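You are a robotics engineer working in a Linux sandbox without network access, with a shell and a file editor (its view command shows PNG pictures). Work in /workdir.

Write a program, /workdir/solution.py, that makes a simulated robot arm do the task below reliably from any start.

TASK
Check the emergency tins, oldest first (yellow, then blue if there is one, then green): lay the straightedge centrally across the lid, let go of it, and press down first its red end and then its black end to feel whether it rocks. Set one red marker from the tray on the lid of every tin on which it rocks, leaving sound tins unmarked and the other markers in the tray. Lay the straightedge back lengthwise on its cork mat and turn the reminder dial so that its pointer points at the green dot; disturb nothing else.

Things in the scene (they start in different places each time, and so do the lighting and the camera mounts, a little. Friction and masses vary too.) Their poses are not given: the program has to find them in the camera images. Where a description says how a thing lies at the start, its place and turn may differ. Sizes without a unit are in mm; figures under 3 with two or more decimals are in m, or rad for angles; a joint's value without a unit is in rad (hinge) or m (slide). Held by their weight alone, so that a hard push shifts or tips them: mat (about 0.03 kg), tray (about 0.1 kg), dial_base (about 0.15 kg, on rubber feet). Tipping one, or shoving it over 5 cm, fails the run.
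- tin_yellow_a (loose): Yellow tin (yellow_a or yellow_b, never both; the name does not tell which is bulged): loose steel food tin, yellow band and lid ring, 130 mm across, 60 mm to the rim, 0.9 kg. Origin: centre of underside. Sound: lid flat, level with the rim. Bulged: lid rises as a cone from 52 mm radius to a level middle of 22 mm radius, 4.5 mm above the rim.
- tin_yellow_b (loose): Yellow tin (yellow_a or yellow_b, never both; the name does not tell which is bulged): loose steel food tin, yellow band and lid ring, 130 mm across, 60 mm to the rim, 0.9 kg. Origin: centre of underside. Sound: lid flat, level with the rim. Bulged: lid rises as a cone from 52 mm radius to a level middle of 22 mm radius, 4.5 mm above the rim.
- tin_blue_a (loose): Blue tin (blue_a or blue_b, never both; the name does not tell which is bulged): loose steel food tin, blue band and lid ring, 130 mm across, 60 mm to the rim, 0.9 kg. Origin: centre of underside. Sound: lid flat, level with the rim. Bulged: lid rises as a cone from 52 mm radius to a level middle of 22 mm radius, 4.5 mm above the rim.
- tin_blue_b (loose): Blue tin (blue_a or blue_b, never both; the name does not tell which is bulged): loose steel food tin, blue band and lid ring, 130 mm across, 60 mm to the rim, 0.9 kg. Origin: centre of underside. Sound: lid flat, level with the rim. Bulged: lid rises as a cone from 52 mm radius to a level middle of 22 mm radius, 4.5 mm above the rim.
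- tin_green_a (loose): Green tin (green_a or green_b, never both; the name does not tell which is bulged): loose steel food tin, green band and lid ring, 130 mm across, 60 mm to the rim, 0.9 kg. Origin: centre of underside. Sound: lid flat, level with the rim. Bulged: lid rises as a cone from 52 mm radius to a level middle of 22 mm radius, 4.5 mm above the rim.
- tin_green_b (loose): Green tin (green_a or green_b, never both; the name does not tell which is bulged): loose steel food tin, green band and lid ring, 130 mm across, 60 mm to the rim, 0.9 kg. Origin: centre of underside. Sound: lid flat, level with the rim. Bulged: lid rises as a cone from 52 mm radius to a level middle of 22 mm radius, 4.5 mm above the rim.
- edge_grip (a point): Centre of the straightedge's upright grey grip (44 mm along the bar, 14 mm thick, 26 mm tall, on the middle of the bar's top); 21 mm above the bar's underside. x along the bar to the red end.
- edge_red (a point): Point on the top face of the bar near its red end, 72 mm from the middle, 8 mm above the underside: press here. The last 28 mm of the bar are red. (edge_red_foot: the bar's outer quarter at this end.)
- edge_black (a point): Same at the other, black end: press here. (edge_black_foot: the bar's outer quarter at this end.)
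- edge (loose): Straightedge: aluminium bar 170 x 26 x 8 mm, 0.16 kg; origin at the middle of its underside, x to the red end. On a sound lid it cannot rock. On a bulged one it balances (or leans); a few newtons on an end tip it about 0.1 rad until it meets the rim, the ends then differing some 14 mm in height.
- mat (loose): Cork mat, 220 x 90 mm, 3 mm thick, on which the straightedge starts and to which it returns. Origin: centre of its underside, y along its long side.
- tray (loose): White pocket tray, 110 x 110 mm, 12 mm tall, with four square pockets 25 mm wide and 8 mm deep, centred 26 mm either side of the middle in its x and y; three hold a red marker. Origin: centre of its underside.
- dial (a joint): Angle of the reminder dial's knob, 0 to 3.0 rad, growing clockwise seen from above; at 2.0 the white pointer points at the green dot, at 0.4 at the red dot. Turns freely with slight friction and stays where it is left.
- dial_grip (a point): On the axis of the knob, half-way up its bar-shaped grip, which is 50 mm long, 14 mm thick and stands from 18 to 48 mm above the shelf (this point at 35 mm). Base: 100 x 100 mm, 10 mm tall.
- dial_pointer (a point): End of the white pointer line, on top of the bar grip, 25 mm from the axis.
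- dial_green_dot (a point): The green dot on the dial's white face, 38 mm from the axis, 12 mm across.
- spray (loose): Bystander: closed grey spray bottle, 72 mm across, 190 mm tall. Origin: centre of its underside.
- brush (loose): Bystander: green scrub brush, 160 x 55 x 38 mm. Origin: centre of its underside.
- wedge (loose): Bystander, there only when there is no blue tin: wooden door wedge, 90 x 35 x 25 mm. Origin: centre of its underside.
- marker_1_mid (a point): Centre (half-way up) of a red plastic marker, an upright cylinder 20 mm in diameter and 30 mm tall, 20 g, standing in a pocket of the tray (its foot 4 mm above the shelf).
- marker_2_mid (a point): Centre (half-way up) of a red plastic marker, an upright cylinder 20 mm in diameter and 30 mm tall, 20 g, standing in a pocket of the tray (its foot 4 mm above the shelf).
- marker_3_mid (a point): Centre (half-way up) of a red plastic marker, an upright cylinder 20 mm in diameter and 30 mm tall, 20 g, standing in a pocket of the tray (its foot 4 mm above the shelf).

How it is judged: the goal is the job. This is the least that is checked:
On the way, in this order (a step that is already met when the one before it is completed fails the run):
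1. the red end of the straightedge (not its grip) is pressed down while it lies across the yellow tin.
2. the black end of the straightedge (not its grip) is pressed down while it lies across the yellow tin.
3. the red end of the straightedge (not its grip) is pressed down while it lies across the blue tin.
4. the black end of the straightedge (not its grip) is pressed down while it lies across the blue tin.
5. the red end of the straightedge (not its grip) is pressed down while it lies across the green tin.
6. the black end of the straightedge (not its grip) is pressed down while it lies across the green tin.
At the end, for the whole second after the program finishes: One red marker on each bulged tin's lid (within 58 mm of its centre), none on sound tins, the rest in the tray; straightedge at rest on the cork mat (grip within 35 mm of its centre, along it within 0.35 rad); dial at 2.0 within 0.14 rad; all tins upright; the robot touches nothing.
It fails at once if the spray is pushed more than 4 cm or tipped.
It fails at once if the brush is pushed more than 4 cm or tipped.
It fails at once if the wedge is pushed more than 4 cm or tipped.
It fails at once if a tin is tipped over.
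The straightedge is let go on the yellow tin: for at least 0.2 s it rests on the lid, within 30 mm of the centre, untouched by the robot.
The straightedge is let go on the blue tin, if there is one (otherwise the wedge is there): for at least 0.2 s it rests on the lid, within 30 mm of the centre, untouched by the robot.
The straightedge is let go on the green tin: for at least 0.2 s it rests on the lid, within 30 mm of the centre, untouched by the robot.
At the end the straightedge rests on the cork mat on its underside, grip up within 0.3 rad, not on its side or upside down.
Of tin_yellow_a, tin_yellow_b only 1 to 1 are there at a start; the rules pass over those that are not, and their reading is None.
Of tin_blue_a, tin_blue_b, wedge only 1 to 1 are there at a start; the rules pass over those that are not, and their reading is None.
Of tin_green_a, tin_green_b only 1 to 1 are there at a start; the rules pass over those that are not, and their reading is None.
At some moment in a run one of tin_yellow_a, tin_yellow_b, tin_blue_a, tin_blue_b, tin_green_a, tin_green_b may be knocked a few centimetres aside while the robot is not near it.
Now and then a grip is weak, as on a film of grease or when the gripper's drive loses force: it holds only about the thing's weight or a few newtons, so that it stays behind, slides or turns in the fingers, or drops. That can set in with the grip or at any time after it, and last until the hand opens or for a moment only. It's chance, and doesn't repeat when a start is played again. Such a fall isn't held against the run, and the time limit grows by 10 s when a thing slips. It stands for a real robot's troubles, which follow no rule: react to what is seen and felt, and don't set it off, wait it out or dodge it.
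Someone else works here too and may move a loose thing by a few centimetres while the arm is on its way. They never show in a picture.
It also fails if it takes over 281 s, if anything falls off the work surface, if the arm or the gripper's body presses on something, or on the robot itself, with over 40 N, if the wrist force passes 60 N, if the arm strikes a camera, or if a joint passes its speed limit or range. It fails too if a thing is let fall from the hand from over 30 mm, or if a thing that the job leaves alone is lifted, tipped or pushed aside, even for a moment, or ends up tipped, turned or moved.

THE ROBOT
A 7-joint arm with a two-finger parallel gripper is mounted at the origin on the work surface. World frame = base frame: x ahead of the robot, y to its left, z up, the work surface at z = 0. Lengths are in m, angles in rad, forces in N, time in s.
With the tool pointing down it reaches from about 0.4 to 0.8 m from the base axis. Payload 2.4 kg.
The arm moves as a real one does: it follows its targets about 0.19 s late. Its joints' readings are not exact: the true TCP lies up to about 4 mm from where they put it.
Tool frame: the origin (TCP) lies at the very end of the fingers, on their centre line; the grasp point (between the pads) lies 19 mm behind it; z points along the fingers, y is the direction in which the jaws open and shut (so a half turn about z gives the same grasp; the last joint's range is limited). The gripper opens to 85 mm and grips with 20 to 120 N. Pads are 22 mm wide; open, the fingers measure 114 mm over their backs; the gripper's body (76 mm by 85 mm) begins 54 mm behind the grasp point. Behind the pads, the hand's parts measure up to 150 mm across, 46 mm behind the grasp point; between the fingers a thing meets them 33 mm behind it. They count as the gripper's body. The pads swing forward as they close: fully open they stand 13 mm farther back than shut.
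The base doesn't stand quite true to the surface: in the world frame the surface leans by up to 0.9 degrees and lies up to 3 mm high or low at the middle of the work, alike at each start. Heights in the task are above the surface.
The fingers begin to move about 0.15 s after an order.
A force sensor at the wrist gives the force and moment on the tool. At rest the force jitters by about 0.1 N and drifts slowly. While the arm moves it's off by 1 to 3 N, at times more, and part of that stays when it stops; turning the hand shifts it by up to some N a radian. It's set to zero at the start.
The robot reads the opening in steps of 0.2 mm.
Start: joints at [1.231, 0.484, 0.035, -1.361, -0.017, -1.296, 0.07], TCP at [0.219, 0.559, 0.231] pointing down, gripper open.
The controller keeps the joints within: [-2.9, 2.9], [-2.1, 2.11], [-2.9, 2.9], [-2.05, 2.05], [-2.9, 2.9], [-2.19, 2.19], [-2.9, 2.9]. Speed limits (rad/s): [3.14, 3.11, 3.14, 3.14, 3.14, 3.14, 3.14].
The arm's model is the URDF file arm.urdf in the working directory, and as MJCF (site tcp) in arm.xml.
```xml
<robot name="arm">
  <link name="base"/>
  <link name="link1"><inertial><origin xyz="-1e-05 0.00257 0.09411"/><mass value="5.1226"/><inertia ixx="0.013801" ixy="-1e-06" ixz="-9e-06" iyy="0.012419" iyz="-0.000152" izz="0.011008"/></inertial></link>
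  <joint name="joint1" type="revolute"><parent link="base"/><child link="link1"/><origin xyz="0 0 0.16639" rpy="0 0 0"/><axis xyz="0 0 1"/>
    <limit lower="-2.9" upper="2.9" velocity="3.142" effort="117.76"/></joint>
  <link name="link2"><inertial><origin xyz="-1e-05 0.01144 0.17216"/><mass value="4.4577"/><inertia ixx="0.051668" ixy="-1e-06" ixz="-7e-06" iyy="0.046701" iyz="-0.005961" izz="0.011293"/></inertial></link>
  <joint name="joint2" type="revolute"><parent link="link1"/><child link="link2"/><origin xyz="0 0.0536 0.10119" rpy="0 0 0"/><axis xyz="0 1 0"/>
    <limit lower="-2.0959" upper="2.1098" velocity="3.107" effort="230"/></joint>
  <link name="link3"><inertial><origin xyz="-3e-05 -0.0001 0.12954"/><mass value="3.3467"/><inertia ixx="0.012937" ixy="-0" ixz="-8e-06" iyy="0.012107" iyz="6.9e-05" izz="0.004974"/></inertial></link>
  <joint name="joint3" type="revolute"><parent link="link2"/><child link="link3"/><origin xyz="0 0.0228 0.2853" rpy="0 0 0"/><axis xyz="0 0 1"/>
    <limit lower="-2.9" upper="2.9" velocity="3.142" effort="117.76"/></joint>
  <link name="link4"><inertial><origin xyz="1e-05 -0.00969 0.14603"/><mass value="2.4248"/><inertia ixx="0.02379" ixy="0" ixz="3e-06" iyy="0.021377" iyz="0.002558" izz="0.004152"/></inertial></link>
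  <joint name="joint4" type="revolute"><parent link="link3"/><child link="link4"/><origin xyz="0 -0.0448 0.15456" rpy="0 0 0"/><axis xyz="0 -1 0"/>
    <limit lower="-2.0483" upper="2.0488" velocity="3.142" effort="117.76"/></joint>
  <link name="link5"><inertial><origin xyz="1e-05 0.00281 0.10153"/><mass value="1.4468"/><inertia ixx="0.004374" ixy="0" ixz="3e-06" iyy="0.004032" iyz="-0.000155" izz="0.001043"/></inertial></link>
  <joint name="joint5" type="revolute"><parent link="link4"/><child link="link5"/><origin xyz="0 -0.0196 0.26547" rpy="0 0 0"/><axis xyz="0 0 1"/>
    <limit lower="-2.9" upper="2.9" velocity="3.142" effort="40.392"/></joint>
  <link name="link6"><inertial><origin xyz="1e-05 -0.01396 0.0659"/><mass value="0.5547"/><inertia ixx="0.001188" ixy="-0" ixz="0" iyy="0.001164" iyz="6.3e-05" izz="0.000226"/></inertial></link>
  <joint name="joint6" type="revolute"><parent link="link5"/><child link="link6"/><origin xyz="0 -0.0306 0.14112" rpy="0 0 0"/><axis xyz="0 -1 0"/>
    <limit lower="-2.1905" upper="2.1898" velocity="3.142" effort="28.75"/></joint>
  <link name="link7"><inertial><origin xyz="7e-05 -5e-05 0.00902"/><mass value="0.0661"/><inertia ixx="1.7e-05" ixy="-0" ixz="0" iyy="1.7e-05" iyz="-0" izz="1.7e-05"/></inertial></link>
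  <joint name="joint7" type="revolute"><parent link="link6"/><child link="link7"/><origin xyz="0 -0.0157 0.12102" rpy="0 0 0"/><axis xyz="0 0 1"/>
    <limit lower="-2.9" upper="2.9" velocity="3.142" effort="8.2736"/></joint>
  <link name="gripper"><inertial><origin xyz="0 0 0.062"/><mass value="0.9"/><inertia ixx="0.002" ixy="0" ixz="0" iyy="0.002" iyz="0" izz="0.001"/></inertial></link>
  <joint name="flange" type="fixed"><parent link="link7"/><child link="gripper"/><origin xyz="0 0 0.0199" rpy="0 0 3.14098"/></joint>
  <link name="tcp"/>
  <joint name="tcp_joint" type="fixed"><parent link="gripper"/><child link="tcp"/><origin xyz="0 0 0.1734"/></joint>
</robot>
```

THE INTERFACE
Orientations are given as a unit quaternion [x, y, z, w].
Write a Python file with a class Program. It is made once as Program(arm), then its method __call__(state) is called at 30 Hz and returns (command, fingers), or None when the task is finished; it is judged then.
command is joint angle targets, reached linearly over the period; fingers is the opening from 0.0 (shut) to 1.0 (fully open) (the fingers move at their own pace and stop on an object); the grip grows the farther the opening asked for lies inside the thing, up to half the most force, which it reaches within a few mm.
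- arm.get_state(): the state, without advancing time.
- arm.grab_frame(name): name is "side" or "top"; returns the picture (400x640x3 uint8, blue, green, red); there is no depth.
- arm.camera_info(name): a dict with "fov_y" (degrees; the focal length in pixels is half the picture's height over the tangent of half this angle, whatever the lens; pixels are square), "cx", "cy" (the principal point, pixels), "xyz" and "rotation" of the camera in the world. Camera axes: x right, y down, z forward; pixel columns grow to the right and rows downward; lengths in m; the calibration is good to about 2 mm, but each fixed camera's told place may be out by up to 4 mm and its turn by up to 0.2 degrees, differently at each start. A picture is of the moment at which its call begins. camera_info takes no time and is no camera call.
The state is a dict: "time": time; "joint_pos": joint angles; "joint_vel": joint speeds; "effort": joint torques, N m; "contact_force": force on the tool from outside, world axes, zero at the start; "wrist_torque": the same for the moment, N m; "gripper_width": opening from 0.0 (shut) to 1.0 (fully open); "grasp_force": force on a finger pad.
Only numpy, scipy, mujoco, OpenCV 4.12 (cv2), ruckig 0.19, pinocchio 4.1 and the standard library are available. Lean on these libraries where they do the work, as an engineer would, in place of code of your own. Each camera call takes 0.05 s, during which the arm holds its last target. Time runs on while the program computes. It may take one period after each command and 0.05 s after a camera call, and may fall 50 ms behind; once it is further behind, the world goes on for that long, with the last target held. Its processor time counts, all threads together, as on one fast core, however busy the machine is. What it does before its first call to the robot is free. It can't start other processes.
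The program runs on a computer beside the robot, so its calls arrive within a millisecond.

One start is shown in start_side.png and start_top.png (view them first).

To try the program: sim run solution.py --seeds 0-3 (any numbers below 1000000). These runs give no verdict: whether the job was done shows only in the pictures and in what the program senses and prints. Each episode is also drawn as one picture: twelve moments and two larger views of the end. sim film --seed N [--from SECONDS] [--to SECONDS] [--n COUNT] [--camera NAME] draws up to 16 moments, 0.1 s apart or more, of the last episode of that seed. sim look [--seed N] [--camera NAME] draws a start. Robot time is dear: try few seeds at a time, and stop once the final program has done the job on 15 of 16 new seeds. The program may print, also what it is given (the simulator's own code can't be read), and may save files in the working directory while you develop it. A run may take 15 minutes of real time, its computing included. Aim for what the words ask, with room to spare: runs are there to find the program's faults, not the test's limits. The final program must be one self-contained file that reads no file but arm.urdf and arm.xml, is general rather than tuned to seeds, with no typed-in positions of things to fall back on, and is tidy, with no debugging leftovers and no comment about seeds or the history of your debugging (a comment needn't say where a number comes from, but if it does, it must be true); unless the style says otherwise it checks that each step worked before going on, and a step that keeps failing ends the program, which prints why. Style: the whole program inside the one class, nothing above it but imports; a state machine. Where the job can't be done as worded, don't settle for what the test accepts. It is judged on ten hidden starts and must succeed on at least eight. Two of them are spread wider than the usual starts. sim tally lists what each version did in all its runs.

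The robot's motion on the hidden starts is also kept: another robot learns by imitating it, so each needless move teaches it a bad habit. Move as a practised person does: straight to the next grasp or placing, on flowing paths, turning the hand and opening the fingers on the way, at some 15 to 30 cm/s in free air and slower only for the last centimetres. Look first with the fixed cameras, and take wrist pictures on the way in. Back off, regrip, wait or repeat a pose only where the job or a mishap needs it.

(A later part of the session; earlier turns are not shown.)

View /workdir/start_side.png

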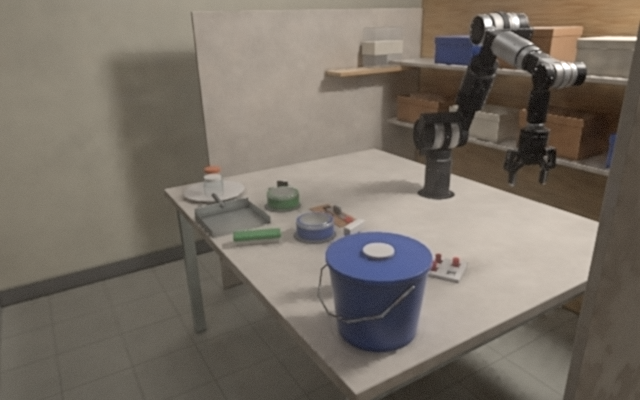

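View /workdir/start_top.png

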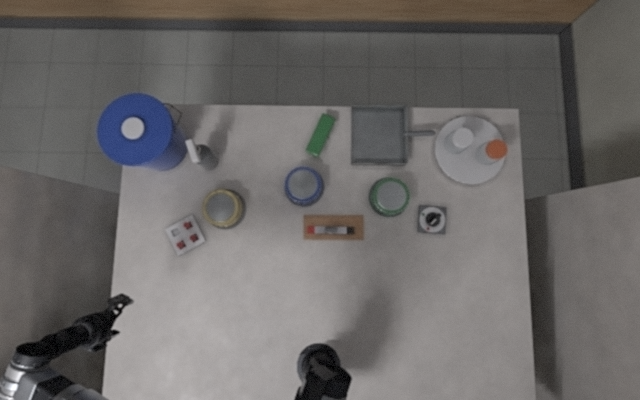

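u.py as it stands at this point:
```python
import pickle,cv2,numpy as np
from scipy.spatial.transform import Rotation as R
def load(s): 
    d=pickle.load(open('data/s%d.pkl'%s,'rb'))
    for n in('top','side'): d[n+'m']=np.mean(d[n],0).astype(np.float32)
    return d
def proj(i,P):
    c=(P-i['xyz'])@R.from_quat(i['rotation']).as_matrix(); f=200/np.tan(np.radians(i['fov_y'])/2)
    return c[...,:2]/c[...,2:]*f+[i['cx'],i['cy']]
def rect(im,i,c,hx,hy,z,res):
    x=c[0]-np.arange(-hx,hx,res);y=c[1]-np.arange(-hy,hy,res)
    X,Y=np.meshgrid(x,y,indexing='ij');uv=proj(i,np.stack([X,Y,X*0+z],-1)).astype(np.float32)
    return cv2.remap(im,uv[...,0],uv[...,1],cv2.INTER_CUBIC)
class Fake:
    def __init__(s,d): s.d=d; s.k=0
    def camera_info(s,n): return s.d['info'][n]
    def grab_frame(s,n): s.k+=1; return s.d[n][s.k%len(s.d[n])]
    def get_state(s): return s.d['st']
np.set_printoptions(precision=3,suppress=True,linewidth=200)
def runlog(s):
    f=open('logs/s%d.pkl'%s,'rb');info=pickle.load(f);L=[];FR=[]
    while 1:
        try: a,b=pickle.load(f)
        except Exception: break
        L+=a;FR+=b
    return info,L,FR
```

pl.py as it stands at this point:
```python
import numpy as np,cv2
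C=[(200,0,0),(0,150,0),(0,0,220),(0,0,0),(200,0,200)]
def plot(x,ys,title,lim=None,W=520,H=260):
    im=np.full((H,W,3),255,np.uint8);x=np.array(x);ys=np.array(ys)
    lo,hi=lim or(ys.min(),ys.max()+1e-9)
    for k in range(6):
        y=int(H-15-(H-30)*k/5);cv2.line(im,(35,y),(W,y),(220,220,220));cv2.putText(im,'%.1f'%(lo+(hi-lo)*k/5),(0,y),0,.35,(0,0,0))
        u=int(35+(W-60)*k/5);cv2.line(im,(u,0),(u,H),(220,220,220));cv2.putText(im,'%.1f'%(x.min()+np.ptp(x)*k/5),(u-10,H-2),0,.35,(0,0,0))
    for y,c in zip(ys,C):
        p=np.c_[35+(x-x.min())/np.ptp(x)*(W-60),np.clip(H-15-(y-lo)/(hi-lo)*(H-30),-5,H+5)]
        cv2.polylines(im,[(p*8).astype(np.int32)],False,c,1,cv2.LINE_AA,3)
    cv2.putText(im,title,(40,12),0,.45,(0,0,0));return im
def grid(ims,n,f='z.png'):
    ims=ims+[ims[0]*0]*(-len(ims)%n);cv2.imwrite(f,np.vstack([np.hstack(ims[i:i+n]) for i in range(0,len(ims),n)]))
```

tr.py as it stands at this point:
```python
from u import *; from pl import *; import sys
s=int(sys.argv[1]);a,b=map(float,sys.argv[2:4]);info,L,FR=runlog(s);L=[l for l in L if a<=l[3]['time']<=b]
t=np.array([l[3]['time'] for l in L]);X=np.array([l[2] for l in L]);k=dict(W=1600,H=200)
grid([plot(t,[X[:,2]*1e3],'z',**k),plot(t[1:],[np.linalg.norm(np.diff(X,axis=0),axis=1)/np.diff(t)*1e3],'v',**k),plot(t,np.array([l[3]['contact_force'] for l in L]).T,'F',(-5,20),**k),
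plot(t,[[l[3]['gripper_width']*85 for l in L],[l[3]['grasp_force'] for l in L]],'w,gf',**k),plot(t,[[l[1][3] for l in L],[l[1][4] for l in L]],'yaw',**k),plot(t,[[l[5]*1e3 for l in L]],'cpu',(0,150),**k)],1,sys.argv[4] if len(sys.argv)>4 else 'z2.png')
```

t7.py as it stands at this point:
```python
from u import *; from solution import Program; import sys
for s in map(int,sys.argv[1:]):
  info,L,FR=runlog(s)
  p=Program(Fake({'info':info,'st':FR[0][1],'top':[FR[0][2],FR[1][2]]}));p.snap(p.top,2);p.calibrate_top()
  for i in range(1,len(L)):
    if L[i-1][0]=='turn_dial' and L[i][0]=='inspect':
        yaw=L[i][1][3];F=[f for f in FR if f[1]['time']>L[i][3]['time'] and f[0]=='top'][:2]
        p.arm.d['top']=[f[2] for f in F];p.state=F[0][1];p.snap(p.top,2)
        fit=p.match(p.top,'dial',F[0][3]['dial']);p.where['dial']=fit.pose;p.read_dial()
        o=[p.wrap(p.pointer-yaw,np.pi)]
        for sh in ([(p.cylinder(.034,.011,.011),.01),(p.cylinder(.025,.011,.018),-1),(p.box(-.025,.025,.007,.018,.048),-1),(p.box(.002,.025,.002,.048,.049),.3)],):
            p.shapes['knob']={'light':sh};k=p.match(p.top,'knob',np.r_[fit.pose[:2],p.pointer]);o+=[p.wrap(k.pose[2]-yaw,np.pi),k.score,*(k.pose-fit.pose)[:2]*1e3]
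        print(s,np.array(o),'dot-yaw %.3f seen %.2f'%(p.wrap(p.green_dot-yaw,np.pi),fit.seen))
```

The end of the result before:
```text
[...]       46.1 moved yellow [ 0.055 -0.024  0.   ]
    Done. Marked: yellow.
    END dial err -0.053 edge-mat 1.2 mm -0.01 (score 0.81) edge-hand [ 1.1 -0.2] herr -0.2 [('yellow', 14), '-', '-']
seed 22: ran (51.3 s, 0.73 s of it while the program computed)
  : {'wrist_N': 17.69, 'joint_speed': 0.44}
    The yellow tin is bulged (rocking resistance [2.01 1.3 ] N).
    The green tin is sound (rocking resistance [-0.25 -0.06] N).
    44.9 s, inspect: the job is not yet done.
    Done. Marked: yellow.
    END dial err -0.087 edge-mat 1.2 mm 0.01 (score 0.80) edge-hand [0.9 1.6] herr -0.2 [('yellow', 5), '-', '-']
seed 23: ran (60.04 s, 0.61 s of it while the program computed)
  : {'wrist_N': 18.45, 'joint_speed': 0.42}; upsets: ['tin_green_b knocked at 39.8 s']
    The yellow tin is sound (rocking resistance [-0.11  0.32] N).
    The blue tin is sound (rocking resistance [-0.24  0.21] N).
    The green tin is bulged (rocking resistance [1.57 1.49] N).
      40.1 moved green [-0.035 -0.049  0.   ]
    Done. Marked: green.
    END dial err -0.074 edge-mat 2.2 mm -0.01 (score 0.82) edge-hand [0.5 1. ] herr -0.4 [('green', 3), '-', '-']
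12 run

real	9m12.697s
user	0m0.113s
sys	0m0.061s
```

```bash
cd /workdir; cat > wk.py <<'E'
from u import *; from pl import *; import sys
o=[]
for s in range(int(sys.argv[1]),int(sys.argv[2])+1):
    info,L,FR=runlog(s);last=-9
    for i,l in enumerate(L):
        st=l[3];w=st['gripper_width']*.085
        if i>12 and 0<l[4]<.012 and L[i-14][4]==l[4] and st['grasp_force']<45 and st['time']>last+8:
            last=st['time'];a=L[i-15:i+45];t=[b[3]['time'] for b in a]
            o.append(plot(t,[[b[2][2]*500 for b in a],[b[3]['grasp_force'] for b in a],[b[3]['contact_force'][2]*4 for b in a],[b[3]['gripper_width']*85 for b in a],[np.hypot(*(b[2]-a[0][2])[:2])*200 for b in a]],'%d %s'%(s,l[0]),(-15,65)))
grid(o,3,'z2.png')
E
python wk.py 12 23; python tr.py 19 62 83 z3.png; python t5.py 99; cp z.png z4.png; python t7.py 12 15 16 17 19 20 21 22 23; python - <<'E'
from u import *; from pl import grid
o=[]
for s,t in[(13,52.5),(14,47),(19,0),(19,68.5),(19,73.5),(19,82),(22,44.7),(23,58)]:
    info,L,FR=runlog(s);F=[f for f in FR if f[1]['time']>t and f[0]=='top'][:2]
    o.append((rect(np.mean([f[2] for f in F],0).astype(np.float32),info['top'],FR[-1][3]['dial'],.08,.08,.02,.0004)[:400,:400]*1.3).clip(0,255).astype(np.uint8))
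grid(o,4)
for s,t in((13,51.1),(14,45.4)):
    for l in runlog(s)[1]:
        if t-.3<l[3]['time']<t+.15: print(l[1],l[2],l[3]['contact_force'],l[3]['gripper_width']*85)
E
```

View /workdir/z.png

View /workdir/z2.png

View /workdir/z3.png

View /workdir/z4.png

```text
12 [-0.015 -0.004  0.912 -0.469 -0.46 ] dot-yaw 0.006 seen 1.00
15 [-0.047 -0.047  0.892 -0.197  0.353] dot-yaw 0.003 seen 1.00
16 [ 0.016  0.048  0.917 -0.328  0.499] dot-yaw -0.020 seen 1.00
17 [ 0.069  0.047  0.91   0.087 -0.417] dot-yaw 0.011 seen 1.00
19 [-0.161 -0.222  0.772  1.119  1.255] dot-yaw -0.000 seen 1.00
19 [-0.142 -0.171  0.772  1.002  1.494] dot-yaw -0.029 seen 1.00
19 [-0.182 -0.203  0.782  0.992  1.598] dot-yaw -0.023 seen 1.00
20 [-0.051 -0.091  0.916 -0.167 -0.232] dot-yaw -0.028 seen 1.00
21 [-0.06  -0.061  0.89  -0.671 -0.238] dot-yaw -0.007 seen 1.00
22 [-0.114 -0.114  0.898  0.108  0.853] dot-yaw -0.001 seen 1.00
22 [-0.096 -0.102  0.897  0.173  0.799] dot-yaw -0.009 seen 1.00
23 [-0.079 -0.049  0.891 -0.324  0.42 ] dot-yaw -0.005 seen 1.00
[ 0.402  0.429  0.027 -0.354  0.   ] [0.401 0.429 0.028] [1.006 0.668 0.229] 34.61709601873536
[ 0.402  0.429  0.027 -0.354  0.   ] [0.401 0.429 0.027] [1.007 0.614 0.065] 30.12622950819672
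[ 0.402  0.429  0.027 -0.354  0.   ] [0.402 0.429 0.027] [ 1.135  0.643 -0.239] 25.26112412177986
[ 0.402  0.429  0.027 -0.354  0.   ] [0.401 0.429 0.027] [ 0.528 -1.129  1.202] 20.208899297423887
[ 0.402  0.429  0.027 -0.354  0.   ] [0.402 0.429 0.027] [2.25  1.371 0.84 ] 15.343793911007023
[ 0.402  0.429  0.027 -0.354  0.   ] [0.402 0.429 0.028] [-0.314 -0.224  6.918] 12.724121779859484
[ 0.402  0.429  0.027 -0.354  0.   ] [0.402 0.429 0.027] [-0.711  0.031 10.014] 12.724121779859484
[ 0.402  0.429  0.027 -0.354  0.   ] [0.402 0.429 0.027] [-0.481 -0.169 10.716] 12.724121779859484
[ 0.402  0.429  0.032 -0.354  0.   ] [0.402 0.429 0.027] [-0.578  0.061 10.983] 12.724121779859484
[ 0.402  0.429  0.032 -0.354  0.   ] [0.402 0.429 0.027] [-0.462 -0.089 10.718] 12.724121779859484
[ 0.402  0.429  0.032 -0.354  0.   ] [0.402 0.429 0.027] [-0.063  0.548  9.405] 12.724121779859484
[ 0.402  0.429  0.032 -0.354  0.   ] [0.402 0.429 0.028] [1.384 1.516 1.764] 12.724121779859484
[ 0.402  0.429  0.032 -0.354  0.   ] [0.402 0.429 0.028] [ 1.116  1.26  -1.039] 12.724121779859484
[ 0.402  0.429  0.033 -0.354  0.   ] [0.401 0.429 0.028] [ 0.327  0.885 -2.081] 12.724121779859484
[ 0.453 -0.386  0.027  1.934  0.   ] [ 0.453 -0.386  0.028] [ 0.285  0.49  -0.012] 34.61709601873536
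[ 0.453 -0.386  0.027  1.934  0.   ] [ 0.453 -0.386  0.027] [ 0.201  0.445 -0.055] 30.12622950819672
[ 0.453 -0.386  0.027  1.934  0.   ] [ 0.453 -0.386  0.027] [ 0.232  0.551 -0.013] 25.26112412177986
[ 0.453 -0.386  0.027  1.934  0.   ] [ 0.453 -0.386  0.027] [-0.244  0.513  0.278] 20.208899297423887
[ 0.453 -0.386  0.027  1.934  0.   ] [ 0.453 -0.386  0.027] [-1.041  0.04   0.797] 15.343793911007023
[ 0.453 -0.386  0.027  1.934  0.   ] [ 0.453 -0.386  0.028] [-1.369  1.589  6.225] 12.537002341920374
[ 0.453 -0.386  0.027  1.934  0.   ] [ 0.453 -0.386  0.028] [-1.025  2.153  9.048] 12.537002341920374
[ 0.453 -0.386  0.027  1.934  0.   ] [ 0.453 -0.386  0.027] [-1.146  2.002 10.142] 12.537002341920374
[ 0.453 -0.386  0.032  1.934  0.   ] [ 0.453 -0.386  0.027] [-1.04   1.902 10.361] 12.537002341920374
[ 0.453 -0.386  0.032  1.934  0.   ] [ 0.453 -0.386  0.027] [-1.006  2.178 10.739] 12.537002341920374
[ 0.453 -0.386  0.032  1.934  0.   ] [ 0.453 -0.386  0.027] [-1.106  1.766  9.9  ] 12.537002341920374
[ 0.453 -0.386  0.032  1.934  0.   ] [ 0.453 -0.386  0.028] [0.688 0.336 2.13 ] 12.537002341920374
[ 0.453 -0.386  0.033  1.934  0.   ] [ 0.453 -0.386  0.028] [ 0.258 -0.214 -0.114] 12.537002341920374
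[ 0.453 -0.386  0.033  1.934  0.   ] [ 0.452 -0.385  0.028] [-0.212  0.262 -1.365] 12.537002341920374
multiprocessing.pool.RemoteTraceback: 
"""
Traceback (most recent call last):
  File "/workdir/t5.py", line 22, in f
    cv2.putText(im,'%s flux %.1f'%(fn[-9:-4],p.top.colours['red'][rc[1]-8:rc[1]+9,rc[0]-8:rc[0]+9].sum()),(3,205),0,.45,(0,255,255))
                                             ~~~~~~~~~~~~~^^^^^^^
KeyError: 'red'
"""

The above exception was the direct cause of the following exception:

Traceback (most recent call last):
  File "/workdir/t5.py", line 25, in <module>
    R_=Pool(4).map(f,sorted(glob.glob('keep/e*.pkl'))[int(sys.argv[1]):]);o=[];last=[]
KeyError: 'red'
```

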